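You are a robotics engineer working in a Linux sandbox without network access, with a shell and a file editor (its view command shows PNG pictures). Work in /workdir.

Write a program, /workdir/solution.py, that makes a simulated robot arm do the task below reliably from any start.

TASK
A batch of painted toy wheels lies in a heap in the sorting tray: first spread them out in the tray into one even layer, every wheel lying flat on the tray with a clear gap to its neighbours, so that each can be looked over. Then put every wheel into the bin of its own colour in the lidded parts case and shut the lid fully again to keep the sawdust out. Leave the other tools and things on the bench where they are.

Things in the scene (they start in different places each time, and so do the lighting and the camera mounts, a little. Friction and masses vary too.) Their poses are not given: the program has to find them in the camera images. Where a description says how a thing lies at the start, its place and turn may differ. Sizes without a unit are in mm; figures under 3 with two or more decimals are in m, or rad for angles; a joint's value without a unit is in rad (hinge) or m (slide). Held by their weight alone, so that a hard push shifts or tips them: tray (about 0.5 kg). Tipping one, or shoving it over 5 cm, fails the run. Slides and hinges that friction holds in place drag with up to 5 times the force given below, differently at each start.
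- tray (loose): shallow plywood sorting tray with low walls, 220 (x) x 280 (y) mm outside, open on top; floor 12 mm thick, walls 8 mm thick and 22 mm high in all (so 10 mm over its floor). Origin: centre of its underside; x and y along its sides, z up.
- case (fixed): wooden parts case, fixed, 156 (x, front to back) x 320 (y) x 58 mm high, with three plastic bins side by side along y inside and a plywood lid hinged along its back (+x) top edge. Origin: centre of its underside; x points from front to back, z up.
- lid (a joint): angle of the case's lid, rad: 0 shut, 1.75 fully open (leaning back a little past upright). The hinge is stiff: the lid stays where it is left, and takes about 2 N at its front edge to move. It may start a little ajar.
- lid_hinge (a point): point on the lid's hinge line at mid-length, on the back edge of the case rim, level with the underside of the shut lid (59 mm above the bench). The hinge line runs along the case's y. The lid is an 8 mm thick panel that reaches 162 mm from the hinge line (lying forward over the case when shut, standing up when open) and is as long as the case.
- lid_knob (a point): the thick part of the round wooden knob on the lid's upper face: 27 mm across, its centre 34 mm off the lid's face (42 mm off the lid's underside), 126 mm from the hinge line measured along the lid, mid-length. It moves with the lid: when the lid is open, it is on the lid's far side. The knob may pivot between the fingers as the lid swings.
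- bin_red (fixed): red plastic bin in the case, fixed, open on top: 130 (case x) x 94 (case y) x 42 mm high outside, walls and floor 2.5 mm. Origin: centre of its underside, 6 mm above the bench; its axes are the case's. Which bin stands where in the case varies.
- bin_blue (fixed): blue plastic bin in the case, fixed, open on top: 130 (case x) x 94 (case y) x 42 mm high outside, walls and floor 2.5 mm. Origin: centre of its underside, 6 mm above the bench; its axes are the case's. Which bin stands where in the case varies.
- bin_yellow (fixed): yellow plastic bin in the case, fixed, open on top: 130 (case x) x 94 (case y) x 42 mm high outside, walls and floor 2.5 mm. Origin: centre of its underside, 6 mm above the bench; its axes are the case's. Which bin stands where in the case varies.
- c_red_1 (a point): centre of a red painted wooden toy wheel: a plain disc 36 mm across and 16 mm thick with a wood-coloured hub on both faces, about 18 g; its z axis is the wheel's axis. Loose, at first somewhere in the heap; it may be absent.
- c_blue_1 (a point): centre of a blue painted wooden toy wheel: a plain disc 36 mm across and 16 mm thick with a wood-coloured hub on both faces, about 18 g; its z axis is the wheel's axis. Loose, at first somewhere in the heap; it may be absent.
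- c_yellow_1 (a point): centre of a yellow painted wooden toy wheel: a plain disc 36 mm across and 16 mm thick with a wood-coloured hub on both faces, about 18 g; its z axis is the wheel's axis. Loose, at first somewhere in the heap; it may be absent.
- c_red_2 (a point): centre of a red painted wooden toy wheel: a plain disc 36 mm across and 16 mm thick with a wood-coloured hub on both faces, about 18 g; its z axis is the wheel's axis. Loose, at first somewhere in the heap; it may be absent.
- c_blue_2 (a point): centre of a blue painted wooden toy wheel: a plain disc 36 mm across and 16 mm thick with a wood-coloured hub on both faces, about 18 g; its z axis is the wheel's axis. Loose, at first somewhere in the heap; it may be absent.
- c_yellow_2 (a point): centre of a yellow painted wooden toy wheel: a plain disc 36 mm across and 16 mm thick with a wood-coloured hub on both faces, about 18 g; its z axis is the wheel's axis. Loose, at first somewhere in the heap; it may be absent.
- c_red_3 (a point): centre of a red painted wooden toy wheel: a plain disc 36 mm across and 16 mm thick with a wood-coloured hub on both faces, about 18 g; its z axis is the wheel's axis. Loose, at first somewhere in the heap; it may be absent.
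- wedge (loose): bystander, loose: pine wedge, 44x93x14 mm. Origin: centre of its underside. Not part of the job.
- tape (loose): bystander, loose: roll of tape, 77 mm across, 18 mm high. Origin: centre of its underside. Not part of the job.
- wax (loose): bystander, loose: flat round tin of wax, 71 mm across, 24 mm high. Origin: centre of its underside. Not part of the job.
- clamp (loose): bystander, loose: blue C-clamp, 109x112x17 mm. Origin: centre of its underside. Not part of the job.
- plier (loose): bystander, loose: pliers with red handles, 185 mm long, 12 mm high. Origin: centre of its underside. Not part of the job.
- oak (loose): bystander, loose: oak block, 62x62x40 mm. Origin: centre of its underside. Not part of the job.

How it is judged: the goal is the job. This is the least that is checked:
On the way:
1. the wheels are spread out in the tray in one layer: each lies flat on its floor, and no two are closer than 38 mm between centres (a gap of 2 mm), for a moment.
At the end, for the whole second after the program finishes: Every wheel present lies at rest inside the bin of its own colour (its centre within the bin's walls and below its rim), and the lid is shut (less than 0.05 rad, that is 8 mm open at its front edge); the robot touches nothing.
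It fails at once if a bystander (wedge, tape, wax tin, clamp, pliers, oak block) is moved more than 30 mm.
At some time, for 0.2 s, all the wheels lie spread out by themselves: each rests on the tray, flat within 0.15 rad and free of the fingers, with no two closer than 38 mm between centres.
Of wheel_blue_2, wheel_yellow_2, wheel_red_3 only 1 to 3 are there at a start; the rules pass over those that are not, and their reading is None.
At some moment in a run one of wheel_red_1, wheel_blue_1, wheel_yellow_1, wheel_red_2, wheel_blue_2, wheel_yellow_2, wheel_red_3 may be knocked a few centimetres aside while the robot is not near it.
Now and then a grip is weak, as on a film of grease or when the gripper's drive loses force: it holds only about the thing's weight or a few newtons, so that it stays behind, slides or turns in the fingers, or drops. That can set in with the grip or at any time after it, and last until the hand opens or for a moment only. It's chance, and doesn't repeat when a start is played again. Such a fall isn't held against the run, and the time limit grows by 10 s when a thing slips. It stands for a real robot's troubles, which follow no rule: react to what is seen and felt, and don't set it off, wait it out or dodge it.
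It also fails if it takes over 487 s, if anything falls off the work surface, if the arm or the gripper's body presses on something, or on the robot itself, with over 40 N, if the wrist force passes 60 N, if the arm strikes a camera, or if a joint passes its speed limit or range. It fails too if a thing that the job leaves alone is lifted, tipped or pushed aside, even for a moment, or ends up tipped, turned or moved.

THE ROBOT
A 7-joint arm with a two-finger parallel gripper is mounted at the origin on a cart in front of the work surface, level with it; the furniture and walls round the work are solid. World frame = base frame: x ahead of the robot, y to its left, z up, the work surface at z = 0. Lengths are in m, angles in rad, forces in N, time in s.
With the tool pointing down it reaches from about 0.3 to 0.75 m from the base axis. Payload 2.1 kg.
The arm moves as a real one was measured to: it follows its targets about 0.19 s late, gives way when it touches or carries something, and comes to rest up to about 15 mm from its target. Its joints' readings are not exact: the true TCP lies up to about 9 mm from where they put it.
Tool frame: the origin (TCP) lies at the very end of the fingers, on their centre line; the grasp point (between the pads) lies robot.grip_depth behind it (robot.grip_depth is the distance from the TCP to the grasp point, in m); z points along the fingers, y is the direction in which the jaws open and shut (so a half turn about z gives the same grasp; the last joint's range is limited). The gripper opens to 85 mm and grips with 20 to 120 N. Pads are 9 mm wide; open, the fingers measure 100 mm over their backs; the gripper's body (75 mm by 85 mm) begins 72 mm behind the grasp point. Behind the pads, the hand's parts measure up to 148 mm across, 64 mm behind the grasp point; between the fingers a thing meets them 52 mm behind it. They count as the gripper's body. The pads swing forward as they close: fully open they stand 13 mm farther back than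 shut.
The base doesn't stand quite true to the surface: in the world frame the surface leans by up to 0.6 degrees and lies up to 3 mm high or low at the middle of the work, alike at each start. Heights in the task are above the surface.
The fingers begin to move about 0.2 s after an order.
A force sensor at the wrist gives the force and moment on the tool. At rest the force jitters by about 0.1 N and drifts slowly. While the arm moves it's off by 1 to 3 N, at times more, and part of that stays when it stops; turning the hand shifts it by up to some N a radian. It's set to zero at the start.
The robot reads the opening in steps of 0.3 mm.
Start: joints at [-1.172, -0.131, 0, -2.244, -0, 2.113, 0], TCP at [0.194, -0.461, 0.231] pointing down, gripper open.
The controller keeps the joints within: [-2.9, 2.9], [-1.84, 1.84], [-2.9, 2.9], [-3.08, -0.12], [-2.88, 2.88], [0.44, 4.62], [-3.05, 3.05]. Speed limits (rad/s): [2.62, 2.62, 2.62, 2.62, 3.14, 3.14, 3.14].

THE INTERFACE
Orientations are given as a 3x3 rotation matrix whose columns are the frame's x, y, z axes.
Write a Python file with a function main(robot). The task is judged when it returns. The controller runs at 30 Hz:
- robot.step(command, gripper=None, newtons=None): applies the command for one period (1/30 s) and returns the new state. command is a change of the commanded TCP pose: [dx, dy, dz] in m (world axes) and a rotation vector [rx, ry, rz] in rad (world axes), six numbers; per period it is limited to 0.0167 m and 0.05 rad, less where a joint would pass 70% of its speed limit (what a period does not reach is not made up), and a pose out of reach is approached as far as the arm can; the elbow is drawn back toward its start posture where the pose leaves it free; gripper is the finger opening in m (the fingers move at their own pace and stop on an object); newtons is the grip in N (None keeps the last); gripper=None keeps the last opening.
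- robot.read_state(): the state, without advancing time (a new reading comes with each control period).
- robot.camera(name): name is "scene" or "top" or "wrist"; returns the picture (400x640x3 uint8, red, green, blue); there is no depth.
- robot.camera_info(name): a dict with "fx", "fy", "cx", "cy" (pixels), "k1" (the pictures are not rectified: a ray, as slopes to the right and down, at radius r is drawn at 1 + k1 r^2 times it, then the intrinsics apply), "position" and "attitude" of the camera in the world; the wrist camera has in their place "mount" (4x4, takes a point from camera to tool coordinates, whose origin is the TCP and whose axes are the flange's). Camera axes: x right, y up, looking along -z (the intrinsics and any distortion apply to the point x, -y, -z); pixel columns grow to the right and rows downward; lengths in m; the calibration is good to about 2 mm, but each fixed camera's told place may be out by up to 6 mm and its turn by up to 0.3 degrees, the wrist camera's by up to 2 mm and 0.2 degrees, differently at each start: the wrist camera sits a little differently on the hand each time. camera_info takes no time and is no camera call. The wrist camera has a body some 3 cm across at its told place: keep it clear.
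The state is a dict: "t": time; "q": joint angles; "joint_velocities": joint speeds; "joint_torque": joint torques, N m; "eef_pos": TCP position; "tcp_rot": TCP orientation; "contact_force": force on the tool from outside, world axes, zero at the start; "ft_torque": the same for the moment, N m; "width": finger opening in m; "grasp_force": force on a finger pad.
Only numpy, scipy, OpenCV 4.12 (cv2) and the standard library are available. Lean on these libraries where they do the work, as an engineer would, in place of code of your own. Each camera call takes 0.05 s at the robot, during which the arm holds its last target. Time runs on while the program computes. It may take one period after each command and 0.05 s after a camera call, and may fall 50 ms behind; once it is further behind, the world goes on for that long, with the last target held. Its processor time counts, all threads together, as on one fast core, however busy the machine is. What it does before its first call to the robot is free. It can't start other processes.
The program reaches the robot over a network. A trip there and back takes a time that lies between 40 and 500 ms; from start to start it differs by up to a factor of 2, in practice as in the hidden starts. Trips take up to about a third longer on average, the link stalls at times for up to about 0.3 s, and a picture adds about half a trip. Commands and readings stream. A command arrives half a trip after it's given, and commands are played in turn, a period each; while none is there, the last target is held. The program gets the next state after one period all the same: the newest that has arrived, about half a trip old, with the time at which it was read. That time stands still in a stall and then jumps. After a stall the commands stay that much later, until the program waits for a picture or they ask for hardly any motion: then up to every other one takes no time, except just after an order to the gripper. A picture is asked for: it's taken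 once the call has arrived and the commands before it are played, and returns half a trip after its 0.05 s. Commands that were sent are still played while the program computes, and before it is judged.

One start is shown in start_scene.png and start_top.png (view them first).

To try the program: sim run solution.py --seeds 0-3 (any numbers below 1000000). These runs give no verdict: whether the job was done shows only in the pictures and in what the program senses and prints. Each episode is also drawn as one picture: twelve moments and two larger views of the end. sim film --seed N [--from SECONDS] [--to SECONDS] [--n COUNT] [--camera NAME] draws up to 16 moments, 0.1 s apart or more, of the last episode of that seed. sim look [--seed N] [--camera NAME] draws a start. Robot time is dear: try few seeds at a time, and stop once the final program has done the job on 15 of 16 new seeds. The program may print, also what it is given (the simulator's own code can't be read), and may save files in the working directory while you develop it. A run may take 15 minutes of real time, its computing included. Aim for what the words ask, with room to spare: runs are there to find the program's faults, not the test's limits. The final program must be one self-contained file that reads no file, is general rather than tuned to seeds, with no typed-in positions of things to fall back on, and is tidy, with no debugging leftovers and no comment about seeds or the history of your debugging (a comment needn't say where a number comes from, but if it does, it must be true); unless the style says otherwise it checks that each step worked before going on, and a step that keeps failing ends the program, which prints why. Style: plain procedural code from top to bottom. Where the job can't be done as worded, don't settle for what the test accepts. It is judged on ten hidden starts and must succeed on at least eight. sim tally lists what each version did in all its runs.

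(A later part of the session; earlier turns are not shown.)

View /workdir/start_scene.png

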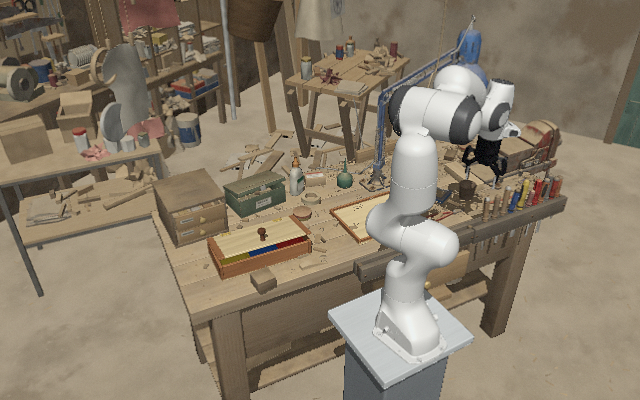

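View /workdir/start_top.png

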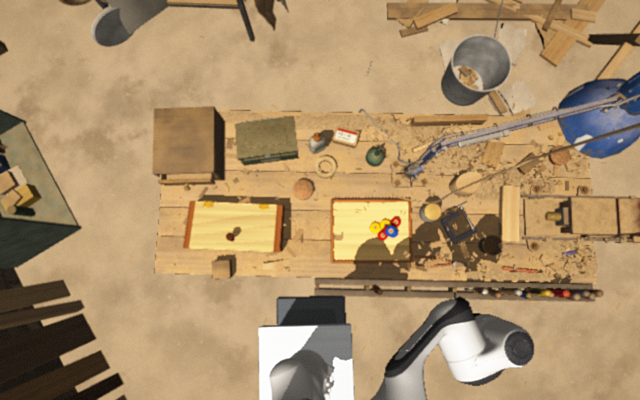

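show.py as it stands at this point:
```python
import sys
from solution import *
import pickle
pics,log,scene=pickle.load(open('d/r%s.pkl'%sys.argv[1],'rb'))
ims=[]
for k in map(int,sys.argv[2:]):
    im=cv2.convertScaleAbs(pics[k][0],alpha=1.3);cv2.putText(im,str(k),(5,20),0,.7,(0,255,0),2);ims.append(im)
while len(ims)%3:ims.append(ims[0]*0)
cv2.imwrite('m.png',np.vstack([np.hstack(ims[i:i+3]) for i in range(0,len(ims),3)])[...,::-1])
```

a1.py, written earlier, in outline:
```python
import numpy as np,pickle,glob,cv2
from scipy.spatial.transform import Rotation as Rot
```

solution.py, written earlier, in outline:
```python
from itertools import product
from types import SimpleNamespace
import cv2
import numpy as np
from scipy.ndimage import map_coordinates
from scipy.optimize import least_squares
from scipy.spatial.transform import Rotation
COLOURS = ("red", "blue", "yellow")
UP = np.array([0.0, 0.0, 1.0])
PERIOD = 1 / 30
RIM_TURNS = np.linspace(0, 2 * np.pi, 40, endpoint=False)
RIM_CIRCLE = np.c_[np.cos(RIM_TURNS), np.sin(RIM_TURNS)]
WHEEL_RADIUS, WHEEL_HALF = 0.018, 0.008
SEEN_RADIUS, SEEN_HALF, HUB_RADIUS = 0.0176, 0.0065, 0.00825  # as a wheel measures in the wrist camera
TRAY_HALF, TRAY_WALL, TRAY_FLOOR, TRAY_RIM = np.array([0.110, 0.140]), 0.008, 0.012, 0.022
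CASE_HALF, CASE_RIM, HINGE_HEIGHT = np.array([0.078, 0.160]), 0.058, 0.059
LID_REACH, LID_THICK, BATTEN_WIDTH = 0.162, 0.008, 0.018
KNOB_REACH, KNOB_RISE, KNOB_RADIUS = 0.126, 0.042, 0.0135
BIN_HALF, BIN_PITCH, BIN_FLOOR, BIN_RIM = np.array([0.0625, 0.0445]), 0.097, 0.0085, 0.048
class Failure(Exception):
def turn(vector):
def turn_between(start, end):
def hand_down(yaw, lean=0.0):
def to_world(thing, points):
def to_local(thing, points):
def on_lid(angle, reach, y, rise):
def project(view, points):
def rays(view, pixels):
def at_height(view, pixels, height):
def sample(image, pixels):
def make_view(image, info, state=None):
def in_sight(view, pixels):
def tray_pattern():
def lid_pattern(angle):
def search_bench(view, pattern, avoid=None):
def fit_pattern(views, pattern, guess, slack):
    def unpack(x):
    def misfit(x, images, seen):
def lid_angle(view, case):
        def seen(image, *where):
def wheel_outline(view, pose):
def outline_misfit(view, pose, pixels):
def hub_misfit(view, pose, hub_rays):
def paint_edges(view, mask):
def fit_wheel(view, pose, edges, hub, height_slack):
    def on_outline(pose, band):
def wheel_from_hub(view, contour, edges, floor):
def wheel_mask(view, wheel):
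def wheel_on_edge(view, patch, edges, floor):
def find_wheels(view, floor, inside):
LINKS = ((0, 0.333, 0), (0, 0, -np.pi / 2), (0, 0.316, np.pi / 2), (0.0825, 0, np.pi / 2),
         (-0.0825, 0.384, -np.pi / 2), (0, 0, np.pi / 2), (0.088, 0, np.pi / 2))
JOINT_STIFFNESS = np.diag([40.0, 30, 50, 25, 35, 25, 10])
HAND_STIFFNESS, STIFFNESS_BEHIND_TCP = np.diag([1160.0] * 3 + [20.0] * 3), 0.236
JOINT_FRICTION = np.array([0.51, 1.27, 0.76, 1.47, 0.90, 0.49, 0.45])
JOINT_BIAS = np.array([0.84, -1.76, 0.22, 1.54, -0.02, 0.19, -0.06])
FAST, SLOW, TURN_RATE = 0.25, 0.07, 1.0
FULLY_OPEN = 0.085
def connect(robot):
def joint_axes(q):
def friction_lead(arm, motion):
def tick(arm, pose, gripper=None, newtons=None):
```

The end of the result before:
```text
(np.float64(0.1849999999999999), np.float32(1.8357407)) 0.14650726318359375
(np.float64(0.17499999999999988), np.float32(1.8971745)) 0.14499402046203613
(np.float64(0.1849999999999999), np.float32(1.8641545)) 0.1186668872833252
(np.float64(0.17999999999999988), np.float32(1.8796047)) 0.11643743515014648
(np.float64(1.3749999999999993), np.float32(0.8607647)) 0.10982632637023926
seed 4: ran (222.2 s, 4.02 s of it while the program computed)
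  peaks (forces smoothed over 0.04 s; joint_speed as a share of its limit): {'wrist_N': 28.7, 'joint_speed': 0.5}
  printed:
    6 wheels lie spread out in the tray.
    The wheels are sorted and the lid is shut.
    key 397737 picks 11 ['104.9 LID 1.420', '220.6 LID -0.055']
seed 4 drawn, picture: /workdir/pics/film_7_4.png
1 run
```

```bash
cd /workdir; cat d/r397737.txt | cut -c1-150
```

View /workdir/pics/film_7_4.png

```text
   0.0   top [ 466. -200.    0.] yaw -0.150 ang 0.000 m 0.64
   0.0   top [541. 322.   0.] yaw 0.060 ang 0.000 m 0.48
   3.8 pic 0 v0.028 delay 0.41
   3.8   fit [ 476.6 -214.6    2.9] yaw -0.136 ang 0.000 m 0.99
   3.8     blue [ 465.2 -236.6   54.9] t0.02 r32 o0.95 h0.12 dz-0.9
   3.8     yellow [ 474.9 -286.9   22.9] t0.01 r0 o1.00 h0.15 dz4.4
   3.8     hidden 277
   7.7   settle [ 2.9  1.1  0.9  8.9 -0.9 -1.7] trim [0. 0. 0.] F [ 1.  -0.3  0.2] w0.0
  11.2 pic 1 v0.002 delay 0.41
  11.2 touch [ 476.6 -214.6    5.3] [-0.9 -0.1  0. ]
  14.9 pic 2 v0.019 delay 0.41
  14.9   fit [550.  312.4   9.2] yaw 0.105 ang 0.142 m 0.98
  14.9   fit [549.9 312.4   9.2] yaw 0.105 ang 0.143 m 0.98
  16.8 pic 3 v0.010 delay 0.41
  16.8   fit [546.7 313.7   7.9] yaw 0.110 ang 0.145 m 0.99
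  16.8   fit [546.7 313.8   7.8] yaw 0.109 ang 0.147 m 0.99
  20.5 pic 4 v0.021 delay 0.41
  20.5   fit [ 474.6 -213.9    3.2] yaw -0.137 ang 0.000 m 0.99
  20.5     blue [ 463.1 -236.    57.3] t0.01 r32 o1.00 h0.10 dz-3.8
  20.5     yellow [ 472.8 -286.    25.3] t0.04 r0 o1.00 h0.17 dz3.5
  20.5     hidden 300
  22.9 pic 5 v0.008 delay 0.41
  22.9     blue [ 464.2 -232.1   57.3] t0.04 r32 o0.95 h0.20 dz-4.1
  22.9     yellow [ 474.  -281.5   25.3] t0.02 r0 o1.00 h0.14 dz-1.9
  22.9     hidden 447
  24.7   settle [-1.  -2.4 -0.3 -1.9  2.7 -8. ] trim [0. 0. 0.] F [ 0.7 -0.   0.2] w56.1
  25.6   settle [-0.2 -0.7 -0.2 -4.4  4.  -2.9] trim [-0.9 -2.2 -0.3] F [ 0.9 -0.5  0.1] w56.1
  27.0   settle [-0.7 -1.  -0.7 -6.   4.8 -2.6] trim [-0.9 -2.2 -0.3] F [ 0.8 -0.1  0.2] w56.1
  27.5 PICK True blue [ 464.2 -232.1   57.3] t0.04 r32 o0.95 h0.20 dz-4.1 yaw 0.11 room 10.0
  30.1   settle [ 2.2  2.1 -1.   3.2  0.6 11.6] trim [-0.9 -2.2 -0.3] F [ 1.2 -0.3  0. ] w33.3
  31.2 CARRY True [ 425.8 -114.2   17.3]
  33.6 pic 6 v0.005 delay 0.41
  33.6   fit [ 475.5 -213.5    3.5] yaw -0.139 ang 0.000 m 0.99
  33.6     red [ 464.9 -242.5   41.3] t0.01 r16 o0.90 h0.10 dz0.2
  33.6     blue [ 421.6 -124.2   25.3] t0.05 r0 o0.75 h0.16 dz-3.5
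  33.6     yellow [ 473.3 -285.6   25.3] t0.02 r0 o0.95 h0.13 dz2.8
  33.6     hidden 300
  36.1 pic 7 v0.001 delay 0.41
  36.1     red [ 465.4 -238.3   41.3] t0.04 r16 o0.95 h0.21 dz-4.4
  36.1     yellow [ 474.  -280.9   25.3] t0.02 r0 o1.00 h0.18 dz-2.0
  36.1     hidden 487
  37.9   settle [ 0.4  0.3  0.   1.6  0.5 -1.4] trim [-0.9 -2.2 -0.3] F [ 1.  -0.1  0. ] w56.1
  39.3   settle [ 0.1 -0.2 -0.7 -0.4  0.9 -1.4] trim [-0.9 -2.2 -0.3] F [ 1.  -0.2 -0. ] w56.1
  39.8 PICK True red [ 465.4 -238.3   41.3] t0.04 r16 o0.95 h0.21 dz-4.4 yaw 0.11 room 10.0
  42.3   settle [ 4.2  3.5 -0.8  8.3 -0.6 17.7] trim [-0.9 -2.2 -0.3] F [0.7 0.2 1.8] w33.3
  43.4 CARRY True [ 549.6 -130.9   17.3]
  45.8 pic 8 v0.005 delay 0.41
  45.8   fit [ 475.9 -212.6    2.5] yaw -0.139 ang 0.000 m 0.99
  45.8     red [ 544.6 -139.3   25.3] t0.02 r0 o0.80 h0.15 dz-4.2
  45.8     red [ 449.3 -255.5   25.3] t0.01 r0 o1.00 h0.11 dz-1.1
  45.8     blue [ 486.3 -249.1   25.3] t0.02 r0 o1.00 h0.09 dz-1.0
  45.8     blue [ 422.3 -123.6   25.3] t0.05 r0 o0.70 h0.15 dz-5.3
  45.8     yellow [ 474.  -284.5   25.3] t0.03 r0 o1.00 h0.14 dz3.0
  45.8     yellow [ 461.1 -220.4   25.3] t0.07 r0 o1.00 h0.12 dz-2.6
  45.8     hidden 84
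  48.8 pic 9 v0.007 delay 0.40
  48.8     red [ 449.5 -252.3   25.3] t0.02 r0 o0.95 h0.19 dz-4.0
  48.8     blue [ 486.5 -246.    25.3] t0.01 r0 o0.85 h0.23 dz-3.1
  48.8     yellow [ 474.3 -281.6   25.3] t0.01 r0 o0.90 h0.20 dz-1.4
  48.8     yellow [ 461.9 -217.3   25.3] t0.02 r0 o1.00 h0.16 dz-1.9
  48.8     hidden 0
  50.4   settle [ 0.7 -1.1  0.1 -5.9  2.5 -7.8] trim [-0.9 -2.2 -0.3] F [ 0.1 -0.1  0.1] w56.1
  51.8   settle [ 0.8 -1.2 -0.7 -7.7  3.8 -6.4] trim [-0.9 -2.2 -0.3] F [ 0.2  0.1 -0. ] w56.1
  52.4 PICK True yellow [ 461.9 -217.3   25.3] t0.02 r0 o1.00 h0.16 dz-1.9 yaw -1.44 room 8.8
  54.5   settle [ 0.3 -0.5 -0.5 -1.6 -0.5 -2.4] trim [-0.9 -2.2 -0.3] F [0.  0.  0.1] w33.3
  55.4 CARRY True [ 464.8 -180.1   17.3]
  58.3 pic 10 v0.004 delay 0.40
  58.3   fit [ 475.3 -213.7    3.1] yaw -0.138 ang 0.000 m 0.99
  58.3     red [ 544.  -139.1   29.3] t0.24 r0 o0.85 h0.26 dz-19.4
  58.3     red [ 448.7 -256.6   25.3] t0.01 r0 o1.00 h0.10 dz-1.5
  58.3     blue [ 485.8 -250.1   25.3] t0.02 r0 o1.00 h0.08 dz-0.7
  58.3     blue [ 421.5 -124.6   25.3] t0.05 r0 o0.70 h0.15 dz-3.8
  58.3     yellow [ 473.4 -285.8   25.3] t0.02 r0 o1.00 h0.16 dz3.3
  58.3     yellow [ 463.5 -185.9   25.3] t0.03 r0 o1.00 h0.24 dz5.1
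  58.3     hidden 85
  60.7 pic 11 v0.002 delay 0.40
  60.7     red [ 448.8 -252.3   25.3] t0.06 r0 o1.00 h0.21 dz-4.5
  60.7     blue [ 485.9 -245.7   25.3] t0.04 r0 o0.75 h0.20 dz-4.9
  60.7     yellow [ 473.7 -281.1   25.3] t0.01 r0 o0.95 h0.26 dz-1.8
  60.7     hidden 0
  62.2   settle [ 1.1  0.9 -0.1  1.2  0.4 -1.7] trim [-0.9 -2.2 -0.3] F [ 0.5 -0.4 -0. ] w56.1
  63.6   settle [ 0.9 -0.  -0.8  0.9  0.6 -3.3] trim [-0.9 -2.2 -0.3] F [ 0.8 -0.4  0.2] w56.1
  64.1 PICK True red [ 448.8 -252.3   25.3] t0.06 r0 o1.00 h0.21 dz-4.5 yaw -0.39 room 8.9
  66.4   settle [ 1.   1.4 -0.9  0.4  0.9  0.9] trim [-0.9 -2.2 -0.3] F [ 0.7 -0.2  0. ] w33.3
  67.4 CARRY True [ 407.6 -250.7   17.3]
  69.7 pic 12 v0.007 delay 0.40
  69.7   fit [ 475.3 -214.1    3.5] yaw -0.138 ang 0.000 m 0.99
  69.7     red [ 544.2 -140.5   25.3] t0.02 r0 o0.75 h0.14 dz-2.6
  69.7     red [ 405.9 -258.2   25.3] t0.16 r0 o1.00 h0.23 dz-11.0
  69.7     blue [ 485.9 -250.5   25.3] t0.03 r0 o1.00 h0.11 dz1.2
  69.7     blue [ 421.7 -124.7   25.3] t0.05 r0 o0.70 h0.22 dz-5.3
  69.7     yellow [ 473.5 -286.1   25.3] t0.03 r0 o1.00 h0.16 dz3.8
  69.7     yellow [ 463.6 -186.2   25.3] t0.05 r0 o1.00 h0.21 dz5.4
  69.7     hidden 72
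  72.4 pic 13 v0.002 delay 0.40
  72.4     blue [ 485.7 -245.7   25.3] t0.05 r0 o1.00 h0.21 dz-4.3
  72.4     yellow [ 473.3 -281.3   25.3] t0.03 r0 o1.00 h0.21 dz-0.8
  72.4     hidden 206
  74.0   settle [ 2.3  3.3  0.1  6.6 -2.5  6.9] trim [-0.9 -2.2 -0.3] F [ 1.2 -0.   0.1] w56.1
  74.8   settle [ 0.8  0.4  0.1  7.8 -2.8  0.3] trim [ 1.2  0.7 -0.2] F [ 1.5 -0.1  0.3] w56.1
  76.2   settle [ 1.6  1.5 -0.7  9.6 -3.7  1.3] trim [ 1.2  0.7 -0.2] F [ 1.5  0.1 -0. ] w56.1
  76.7 PICK True blue [ 485.7 -245.7   25.3] t0.05 r0 o1.00 h0.21 dz-4.3 yaw 0.79 room 10.0
  78.9   settle [ 1.3  0.6 -0.3  2.9 -3.3 -1.6] trim [ 1.2  0.7 -0.2] F [ 1.5 -0.3 -0.3] w33.3
  79.8 CARRY True [ 534.6 -237.8   17.3]
  82.2 pic 14 v0.001 delay 0.40
  82.2   fit [ 474.9 -213.3    2.7] yaw -0.140 ang 0.000 m 0.99
  82.2     red [ 543.9 -139.9   25.3] t0.02 r0 o0.80 h0.15 dz-4.1
  82.2     red [ 405.9 -257.3   25.3] t0.14 r0 o0.95 h0.19 dz-10.4
  82.2     blue [ 535.1 -241.1   25.3] t0.02 r0 o1.00 h0.07 dz-0.7
  82.2     blue [ 421.4 -124.2   25.3] t0.03 r0 o0.75 h0.15 dz-7.3
  82.2     yellow [ 473.  -285.3   25.3] t0.02 r0 o1.00 h0.23 dz5.4
  82.2     yellow [ 463.1 -185.4   25.3] t0.02 r0 o1.00 h0.24 dz2.5
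  82.2     hidden 92
  86.0 pic 15 v0.021 delay 0.40
  86.0   fit [549.4 312.4   8.7] yaw 0.106 ang 0.139 m 0.97
  86.0   fit [549.3 312.4   8.6] yaw 0.106 ang 0.141 m 0.97
  87.9 pic 16 v0.008 delay 0.40
  87.9   fit [546.8 313.8   7.5] yaw 0.108 ang 0.149 m 0.99
  87.9   fit [546.9 313.8   7.7] yaw 0.108 ang 0.147 m 0.99
  90.0   settle [-3.1  2.7  2.1  8.   5.1  3.4] trim [ 1.2  0.7 -0.2] F [ 0.9 -0.4  0.2] w60.1
  90.8   settle [-1.9  0.4  2.2 11.3  7.4 -2.2] trim [-1.7  3.1  1.7] F [ 1.1 -0.3 -0.1] w60.1
  91.6   settle [-2.4  0.8  1.4 13.4 10.2 -2.3] trim [-3.4  3.5  3.6] F [ 1.1 -0.4 -0.1] w60.1
  92.4   settle [-2.3 -0.3 -0.2 11.5 12.2 -1.3] trim [-5.5  4.2  4.9] F [ 0.9 -0.2  0. ] w60.1
  94.1   settle [ 1.7  2.8 -5.5 13.5  9.8 -0. ] trim [-5.5  4.2  4.9] F [ 1.1 -0.2  0.4] w60.1
  94.9   settle [ 1.8  1.2 -1.4 10.   7.9  3. ] trim [-4.   6.7 -0. ] F [ 1.3 -0.4 -0. ] w60.1
  99.4   settle [ 22.1   1.4  -5.6   3.3 -57.9   3.3] trim [-4.   6.7 -0. ] F [-6.9 -4.6  4.5] w22.8
 100.8   settle [  42.3    4.2  -15.4   20.6 -105.6    2.1] trim [-4.   6.7 -0. ] F [-17.7  -7.3  10.5] w22.8
 104.9 pic 17 v0.002 delay 0.40
 104.9 LID 1.420
 104.9 bins {'yellow': -0.097, 'blue': 0.0, 'red': 0.097}
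 108.4 pic 18 v0.014 delay 0.40
 108.4     red [ 546.5 -135.4   25.3] t0.03 r0 o0.90 h0.18 dz-1.8
 108.4     hidden 0
 110.1   settle [  3.3 -11.3  -0.1 -28.9  -3.9   6.4] trim [-4.   6.7 -0. ] F [ 1.3 -0.3 -0. ] w56.1
 110.9   settle [  3.8  -3.5  -0.4 -27.8   0.3  10.3] trim [-1.1 -3.4 -0.1] F [ 0.9 -0.5 -0. ] w56.1
 111.7   settle [  0.8  -0.3  -1.6 -19.7   3.3  -1.4] trim [ 2.3 -6.5 -0.5] F [ 0.8 -0.2  0.1] w56.1
 113.1   settle [  0.9  -0.1  -0.6 -19.6   0.6  -5.7] trim [ 2.3 -6.5 -0.5] F [ 1.2 -0.3  0.1] w56.1
 113.6 PICK True red [ 546.5 -135.4   25.3] t0.03 r0 o0.90 h0.18 dz-1.8 yaw 0.26 room 10.0
 118.1   settle [ -2.    7.  -15.6   7.4  12.   -4. ] trim [ 2.3 -6.5 -0.5] F [-3.9 -0.8 13. ] w33.7
 119.3 CARRY True [498.3 400.1  16.2]
 123.0 pic 19 v0.027 delay 0.40
 123.0     blue [ 422.9 -118.4   25.3] t0.03 r0 o1.00 h0.17 dz-3.6
 123.0     hidden 221
 125.8   settle [-2.8  2.2 -0.1 -7.  -3.6 -5.3] trim [ 2.3 -6.5 -0.5] F [ 1.1 -0.5  0.2] w56.1
 126.6   settle [-3.3  0.6 -0.  -9.  -2.5 -7.5] trim [-0.2 -4.6 -0.6] F [ 1.  -0.4 -0. ] w56.1
 127.4   settle [ -1.   -0.2   1.9 -10.6  -2.5  -6.9] trim [-3.2 -4.  -0.6] F [ 1.  -0.3  0.2] w56.1
 128.9   settle [ 1.7 -0.7 -1.1 -9.   0.3 -6.4] trim [-3.2 -4.  -0.6] F [ 0.8 -0.4  0.4] w56.1
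 129.4 PICK True blue [ 422.9 -118.4   25.3] t0.03 r0 o1.00 h0.17 dz-3.6 yaw 0.13 room 9.9
 134.4   settle [  4.5   8.4 -13.2  26.9  11.4   1.4] trim [-3.2 -4.  -0.6] F [-3.6 -0.8 12.1] w33.3
 135.7 CARRY True [508.8 303.7  16.2]
 139.2 pic 20 v0.022 delay 0.40
 139.2     yellow [ 464.9 -181.1   25.3] t0.02 r0 o1.00 h0.14 dz-2.0
 139.2     hidden 0
 141.3   settle [ 4.  -0.2  0.7 -2.4 -0.8 -7.3] trim [-3.2 -4.  -0.6] F [ 1.1 -0.2  0.2] w56.1
 142.2   settle [ 1.  -1.4 -0.5 -6.1  5.  -8.4] trim [ 0.4 -4.2  0. ] F [ 0.8 -0.3  0. ] w56.1
 143.6   settle [  1.7  -1.8  -1.1 -10.    4.   -6.4] trim [ 0.4 -4.2  0. ] F [ 1.  -0.2  0.4] w56.1
 144.1 PICK True yellow [ 464.9 -181.1   25.3] t0.02 r0 o1.00 h0.14 dz-2.0 yaw 0.11 room 10.0
 148.7   settle [  1.2   8.5 -11.6  27.1   6.   -2.5] trim [ 0.4 -4.2  0. ] F [-3.7 -0.1 11.2] w33.3
 149.9 CARRY True [519.3 207.2  16.2]
 153.2 pic 21 v0.017 delay 0.40
 153.2     blue [ 536.  -237.9   25.3] t0.03 r0 o1.00 h0.18 dz-2.1
 153.2     yellow [ 473.8 -282.1   25.3] t0.03 r0 o1.00 h0.18 dz-0.3
 153.2     hidden 0
 154.8   settle [-1.4  0.6  0.2 -3.7  0.3 -7.4] trim [ 0.4 -4.2  0. ] F [ 1.2 -0.3  0.3] w56.1
 156.2   settle [ -2.2  -1.3  -0.7 -13.3   5.4  -4.9] trim [ 0.4 -4.2  0. ] F [ 1.1 -0.3  0.2] w56.1
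 156.7 PICK True blue [ 536.  -237.9   25.3] t0.03 r0 o1.00 h0.18 dz-2.1 yaw 0.11 room 10.0
 162.4   settle [ 0.5  9.1 -2.2 15.5  3.9 16.4] trim [ 0.4 -4.2  0. ] F [ 0.9 -0.3 -0.2] w33.3
 163.6 CARRY True [545.3 319.7  16.2]
 167.4 pic 22 v0.037 delay 0.39
 167.4     red [ 406.6 -253.5   25.3] t0.04 r0 o1.00 h0.23 dz-5.4
 167.4     yellow [ 473.3 -280.8   25.3] t0.02 r0 o1.00 h0.16 dz-1.5
 167.4     hidden 0
 170.7   settle [-3.  -1.2  0.5 -9.   6.4  3.7] trim [ 0.4 -4.2  0. ] F [ 0.8 -0.2 -0.2] w56.1
 171.4   settle [-1.5  1.1  0.7 -7.2  4.9 -1.4] trim [-2.2 -5.2  0.5] F [ 0.9 -0.3  0.1] w56.1
 172.8   settle [-0.7  0.7 -1.8 -6.8  5.3 -4.5] trim [-2.2 -5.2  0.5] F [ 0.9 -0.5  0.1] w56.1
 173.3 PICK True red [ 406.6 -253.5   25.3] t0.04 r0 o1.00 h0.23 dz-5.4 yaw 0.11 room 10.0
 180.6   settle [ 0.   9.7 -4.6 18.   9.2 18.2] trim [-2.2 -5.2  0.5] F [ 0.2 -0.5  0.8] w33.3
 181.7 CARRY True [534.8 416.1  16.2]
 186.0 pic 23 v0.034 delay 0.39
 186.0     yellow [ 473.2 -281.5   25.3] t0.02 r0 o1.00 h0.17 dz-1.5
 186.0     hidden 0
 188.7   settle [ -0.4   0.2   0.7 -10.    6.7 -12.1] trim [-2.2 -5.2  0.5] F [ 1.  -0.2  0.2] w56.1
 190.2   settle [ -0.2   0.3  -1.3 -10.    7.  -16.2] trim [-2.2 -5.2  0.5] F [ 1.  -0.3  0.4] w56.1
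 190.7 PICK True yellow [ 473.2 -281.5   25.3] t0.02 r0 o1.00 h0.17 dz-1.5 yaw 0.11 room 10.0
 196.9   settle [ 2.3  8.4 -2.7 17.9 -1.6 16.4] trim [-2.2 -5.2  0.5] F [ 0.8 -0.2 -0.4] w33.3
 198.2 CARRY True [555.8 223.3  16.2]
 201.5 pic 24 v0.001 delay 0.39
 201.5     red [542.7 400.4  24.2] t0.05 r0 o0.00 h0.08 dz2.7
 201.5     red [497.5 390.7  24.2] t0.03 r0 o0.00 h0.07 dz1.2
 201.5     blue [549.7 304.7  24.2] t0.01 r0 o0.00 h0.09 dz6.0
 201.5     blue [510.4 292.4  24.2] t0.10 r0 o0.00 h0.06 dz6.2
 201.5     yellow [560.2 213.7  40.2] t0.08 r16 o0.05 h0.21 dz-6.2
 201.5     yellow [518.9 196.8  24.2] t0.05 r0 o0.00 h0.10 dz-1.6
 201.5     hidden 3989
 205.2 pic 25 v0.026 delay 0.39
 205.2   fit [ 474.8 -213.7    2.9] yaw -0.138 ang 0.000 m 0.99
 205.2     hidden 83
 209.5   settle [ 0.  10.2  0.3 24.4 -2.1  4.6] trim [-2.2 -5.2  0.5] F [ 1.1 -0.3  0.2] w0.0
 213.8   settle [-2.1  3.7 -4.4  5.3  2.   0.8] trim [-2.2 -5.2  0.5] F [1.6 0.7 1.4] w0.0
 220.6 pic 26 v0.029 delay 0.39
 220.6 LID -0.055
```

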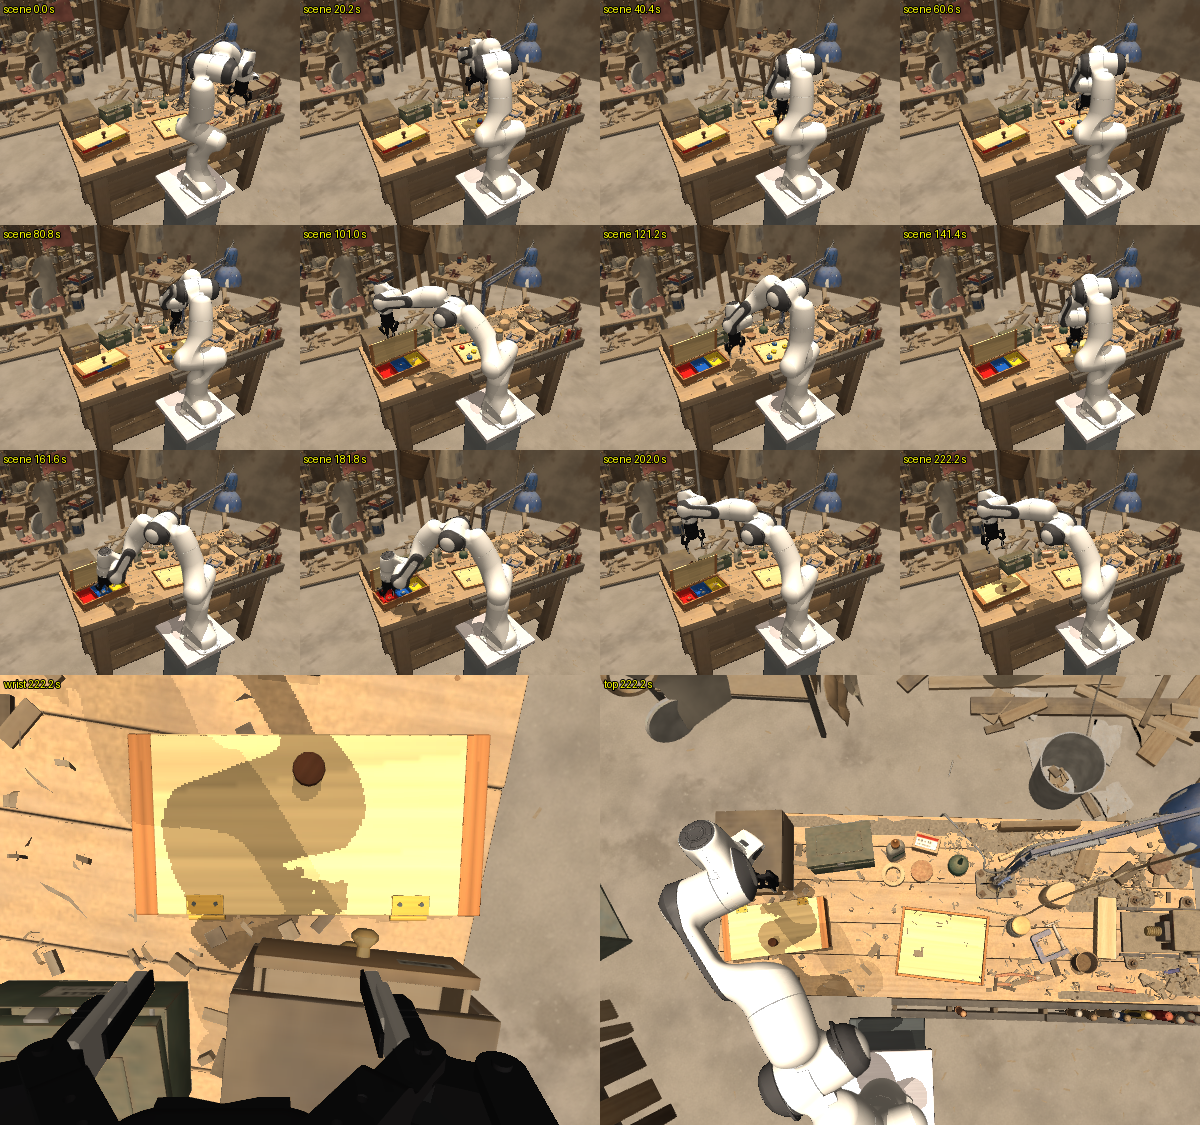

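```bash
cd /workdir; python3 show.py 397737 10 12 17 24 26 19; cat > t6.py <<'E'
from solution import *
import pickle
np.set_printoptions(precision=2,suppress=True,linewidth=200)
pics,log,scene=pickle.load(open('d/r397737.pkl','rb'));c=scene.case
for a,b,st in ((96,102.5,6),(116.5,118.3,6),(161,162.4,15),(213,217.5,6)):
  for l in log[(log[:,0]>a)&(log[:,0]<b)][::st]:
    k=to_local(c,l[6:9]+[0,0,.0157])-[.078,0,.059];print('%.1f'%l[0],l[4:6],to_local(c,l[1:4])*1000,to_local(c,l[6:9])*1000,'a%.2f r%.3f'%(np.arctan2(k[2],-k[0])-np.arctan2(42,126),np.hypot(k[0],k[2])),l[9:12])
  print()
v=make_view(*pics[26]);c.angle=0.05;print(fit_pattern([v],lid_pattern,c,np.array([.02,.02,.01,.1,.3])),c)
E
python3 t6.py; cat > a4.py <<'E'
from a1 import *
q0=np.array([-1.172,-0.131,0,-2.244,0,2.113,0])
X=[];Y=[]
for f in ('d/r397737.pkl','d/r381562.pkl'):
    Q=pickle.load(open(f,'rb'))[1];Q=Q[:,[0,14,15,16,17,18,19,20]]
    for a,b in zip(Q[:-15:5],Q[15::5]):
        q=(a[1:]+b[1:])/2;T,Z,O=fk(q);J=np.vstack([np.cross(Z,T[:3,3]-O).T,Z.T]);n=np.linalg.svd(J)[2][-1];n*=np.sign(n[0])
        if abs(b[0]-a[0]-.5)<.05: X.append(n*(q0-q));Y.append(n@(b-a)[1:]/(b-a)[0])
X=np.array(X);Y=np.array(Y);w=np.linalg.lstsq(X,Y,rcond=None)[0];print(w,Y.std(),(X@w-Y).std());w=np.linalg.lstsq(X[:,[2]],Y,rcond=None)[0];print(w,(X[:,[2]]@w-Y).std())
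E
python3 a4.py
```

View /workdir/m.png

```text
96.0 [0.11 0.  ] [-30.83   0.   119.19] [-42.63   3.94 104.67] a0.15 r0.135 [-1.84 -0.39  2.54]
96.2 [0.11 0.  ] [-22.24   0.   130.22] [-42.72   3.89 104.73] a0.15 r0.135 [ 0.87  1.24 -1.36]
96.4 [0.11 0.  ] [-12.54  -0.   140.29] [-42.01   3.88 106.44] a0.16 r0.136 [ 1.7   0.77 -4.89]
96.6 [0.11 0.  ] [ -1.83  -0.   149.28] [-37.43   3.76 114.41] a0.23 r0.136 [ 0.69  0.35 -5.89]
96.8 [0.11 0.  ] [  9.77   0.   157.09] [-33.11   3.52 121.08] a0.29 r0.136 [-0.9  -0.99 -7.1 ]
97.0 [0.11 0.  ] [ 22.12  -0.   163.64] [-27.28   3.24 128.64] a0.36 r0.136 [-1.73 -0.96 -6.19]
97.2 [0.11 0.  ] [ 35.1    0.   168.85] [-19.39   2.95 137.2 ] a0.45 r0.135 [-3.18 -1.19 -6.05]
97.4 [0.11 0.  ] [ 48.54   0.   172.67] [-10.17   2.69 145.52] a0.54 r0.135 [-4.72 -1.37 -5.09]
97.6 [0.11 0.  ] [ 62.32   0.   175.05] [  0.53   2.41 153.44] a0.64 r0.135 [-4.96 -2.3  -3.99]
97.8 [0.11 0.  ] [ 76.27   0.   175.97] [ 12.71   2.14 160.67] a0.74 r0.134 [-4.46 -2.14 -2.35]
98.0 [0.11 0.  ] [ 90.24   0.   175.41] [ 25.36   1.89 166.48] a0.85 r0.134 [-5.86 -2.09 -1.62]
98.2 [0.11 0.  ] [104.08   0.   173.39] [ 38.9    1.67 171.01] a0.95 r0.134 [-5.44 -2.1   0.02]
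98.4 [0.11 0.  ] [117.58   0.   169.94] [ 52.54   1.49 174.05] a1.06 r0.133 [-5.56 -2.28  0.88]
98.6 [0.11 0.  ] [125.75   0.   167.22] [ 67.89   1.32 175.73] a1.17 r0.133 [-5.59 -3.07  1.87]
98.8 [0.11 0.  ] [126.15  -0.   167.08] [ 82.86   1.17 175.64] a1.29 r0.132 [-4.98 -3.23  2.96]
99.0 [0.11 0.  ] [126.15  -0.   167.08] [ 97.47   1.1  173.96] a1.40 r0.132 [-4.84 -3.43  4.16]
99.2 [0.11 0.  ] [126.15  -0.   167.08] [104.15   0.97 172.66] a1.45 r0.132 [-6.61 -3.61  4.58]
99.4 [0.11 0.  ] [126.15  -0.   167.08] [104.06   0.95 172.66] a1.45 r0.132 [-6.88 -4.58  4.48]
99.6 [0.11 0.  ] [129.29   0.   165.76] [104.05   0.95 172.65] a1.45 r0.132 [-6.91 -4.3   4.54]
99.8 [0.11 0.  ] [140.74   0.   160.27] [104.05   0.95 172.66] a1.45 r0.132 [-6.88 -4.35  4.61]
100.0 [0.11 0.  ] [146.53   0.   157.07] [104.06   0.96 172.65] a1.45 r0.132 [-7.25 -4.74  4.7 ]
100.2 [0.11 0.  ] [146.64   0.   157.  ] [104.26   0.75 172.56] a1.45 r0.132 [-11.43  -5.03   7.22]
100.4 [0.11 0.  ] [146.64   0.   157.  ] [104.32   0.53 172.45] a1.45 r0.132 [-15.77  -6.94  10.16]
100.6 [0.11 0.  ] [146.64   0.   157.  ] [104.17   0.45 172.42] a1.45 r0.132 [-17.27  -7.08  10.78]
100.8 [0.11 0.  ] [146.64   0.   157.  ] [104.13   0.42 172.42] a1.45 r0.132 [-17.67  -7.25  10.54]
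101.0 [0.11 0.  ] [143.46   0.   158.24] [104.13   0.43 172.42] a1.45 r0.132 [-17.55  -7.32  10.5 ]
101.2 [0.11 0.  ] [131.42  -0.   162.93] [104.13   0.43 172.42] a1.45 r0.132 [-17.6   -7.22  10.57]
101.4 [0.11 0.  ] [118.38  -0.   168.01] [104.09   0.42 172.34] a1.45 r0.132 [-16.92  -7.22  12.92]
101.6 [0.11 0.  ] [106.83  -0.   172.51] [104.19   0.59 172.37] a1.45 r0.132 [-12.8   -6.25   9.7 ]
101.8 [0.11 0.  ] [104.34  -0.   173.48] [104.09   0.95 172.48] a1.45 r0.132 [-7.17 -4.78  6.18]
102.0 [0.11 0.  ] [104.34  -0.   173.48] [103.8    1.32 172.65] a1.45 r0.132 [-0.48 -3.68  2.96]
102.2 [0.11 0.  ] [104.34  -0.   173.48] [102.5    1.53 172.99] a1.44 r0.132 [ 1.21 -2.7   2.24]
102.4 [0.11 0.  ] [103.96   0.2  174.12] [100.5    1.68 172.68] a1.42 r0.131 [ 0.94 -1.47 -0.19]

116.5 [0.11 0.  ] [-39.    90.97  60.93] [-43.84 -14.05  85.75] a0.01 r0.129 [ 1.75  0.34 -0.49]
116.7 [0.11 0.  ] [-39.    91.    37.29] [-43.85  33.48  85.95] a0.01 r0.129 [ 1.95 -0.86  0.39]
116.9 [0.11 0.  ] [-39.    91.    25.87] [-42.64  77.25  81.12] a-0.02 r0.126 [1.01 1.2  0.77]
117.1 [0.11 0.  ] [-39.   91.   16.2] [-43.76  82.83  56.69] a-0.21 r0.122 [ 0.89 -1.41 -0.51]
117.3 [0.11 0.  ] [-39.    91.    12.52] [-41.1   82.6   49.28] a-0.27 r0.119 [-6.21 -1.65 22.38]
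117.5 [0.11 0.  ] [-39.   91.   12.5] [-38.95  83.75  36.05] a-0.38 r0.117 [-0.53  2.75  2.78]
117.7 [0.11 0.  ] [-39.   91.   12.5] [-37.76  83.88  28.16] a-0.45 r0.117 [-4.62 -0.13 17.48]
117.9 [0.11 0.  ] [-39.   91.   12.5] [-37.78  83.91  28.15] a-0.45 r0.117 [-3.94 -0.73 13.19]
118.1 [0.11 0.  ] [-39.   91.   12.5] [-37.8   83.87  28.07] a-0.45 r0.117 [-3.81 -0.39 13.27]

161.0 [0.11 0.3 ] [ 0.77  6.   18.08] [-3.3  -3.34 19.78] a-0.60 r0.085 [ 0.96 -0.48 -0.08]
161.5 [0.11 0.3 ] [ 0.77  6.   18.08] [-1.26 -4.01 19.98] a-0.61 r0.083 [ 0.63 -0.49  0.1 ]
162.0 [0.11 0.3 ] [ 0.77  6.   18.08] [-0.87 -3.45 20.36] a-0.60 r0.082 [ 0.88 -0.3  -0.16]

213.0 [0.11 0.  ] [-60. -70.  67.] [-51.9  -73.54  99.63] a0.09 r0.142 [2.81 0.94 0.95]
213.2 [0.11 0.  ] [-60. -70.  67.] [-55.55 -73.62  86.39] a-0.01 r0.140 [2.1  0.76 1.32]
213.4 [0.11 0.  ] [-60. -70.  67.] [-57.72 -73.77  75.11] a-0.09 r0.139 [2.14 0.94 1.1 ]
213.6 [0.11 0.  ] [-60. -70.  67.] [-58.28 -73.88  71.46] a-0.12 r0.139 [1.74 0.66 0.99]
213.8 [0.11 0.  ] [-60.   -70.    66.98] [-58.29 -73.89  71.44] a-0.12 r0.139 [1.7  0.59 1.09]
214.0 [0.11 0.  ] [-60.   -70.    65.98] [-58.29 -73.89  71.44] a-0.12 r0.139 [1.78 0.71 1.44]
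214.2 [0.11 0.  ] [-60. -70.  64.] [-58.3  -73.89  71.43] a-0.12 r0.139 [1.59 0.62 1.29]
214.4 [0.11 0.  ] [-60. -70.  62.] [-58.3  -73.89  71.43] a-0.12 r0.139 [1.57 0.64 1.68]
214.6 [0.11 0.  ] [-60. -70.  60.] [-58.32 -73.9   71.24] a-0.12 r0.139 [1.74 0.68 1.82]
214.8 [0.11 0.  ] [-60. -70.  58.] [-58.41 -73.88  69.93] a-0.13 r0.139 [1.69 0.85 1.58]
215.0 [0.11 0.  ] [-60. -70.  56.] [-58.46 -73.82  68.12] a-0.14 r0.139 [-0.18 -0.19  6.1 ]
215.2 [0.11 0.  ] [-60. -70.  54.] [-58.46 -73.82  68.13] a-0.14 r0.139 [-0.26 -0.08  5.52]
215.4 [0.11 0.  ] [-60. -70.  52.] [-58.49 -73.84  68.1 ] a-0.14 r0.139 [0.08 0.34 6.24]
215.6 [0.11 0.  ] [-60. -70.  50.] [-58.5  -73.84  68.05] a-0.14 r0.139 [-0.53 -0.27  7.65]
215.8 [0.11 0.  ] [-60. -70.  48.] [-58.5  -73.83  68.  ] a-0.14 r0.139 [-1.08 -0.07  9.15]
216.0 [0.11 0.  ] [-60. -70.  46.] [-58.5  -73.83  67.95] a-0.14 r0.139 [-1.56 -0.53 11.03]
216.2 [0.11 0.  ] [-60. -70.  44.] [-58.51 -73.83  67.9 ] a-0.14 r0.139 [-2.19 -0.38 12.37]
216.4 [0.11 0.  ] [-60. -70.  42.] [-58.51 -73.83  67.86] a-0.14 r0.139 [-2.39 -0.98 13.97]
216.6 [0.11 0.  ] [-60. -70.  40.] [-58.52 -73.83  67.81] a-0.14 r0.139 [-3.18 -1.09 15.6 ]
216.8 [0.11 0.  ] [-60.   -70.    38.02] [-58.52 -73.82  67.76] a-0.14 r0.139 [-3.83 -1.45 17.32]
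217.0 [0.11 0.  ] [-59.45 -71.41  49.66] [-58.52 -73.83  67.72] a-0.14 r0.139 [-4.4  -1.63 18.85]
217.2 [0.11 0.  ] [-58.67 -73.44  83.46] [-58.53 -73.83  67.67] a-0.15 r0.139 [-4.91 -1.9  20.36]
217.4 [0.11 0.  ] [-58.88 -72.9  111.61] [-58.52 -73.82  67.84] a-0.14 r0.139 [-2.77 -0.65 14.62]

namespace(pos=array([0.55, 0.31, 0.01]), yaw=np.float64(0.10672244380395318), angle=np.float64(-0.04186107304821207), match=np.float64(0.9418291961591387)) namespace(pos=array([0.55, 0.31, 0.01]), yaw=np.float64(0.10829439293888901), angle=0.05, match=np.float64(0.9902809707555623))
[-0.0001 -0.5972  0.664  -0.2262  0.4038 -0.151   0.0061] 0.04828290657951312 0.01708524968532379
[0.6597] 0.026748541629582477
```

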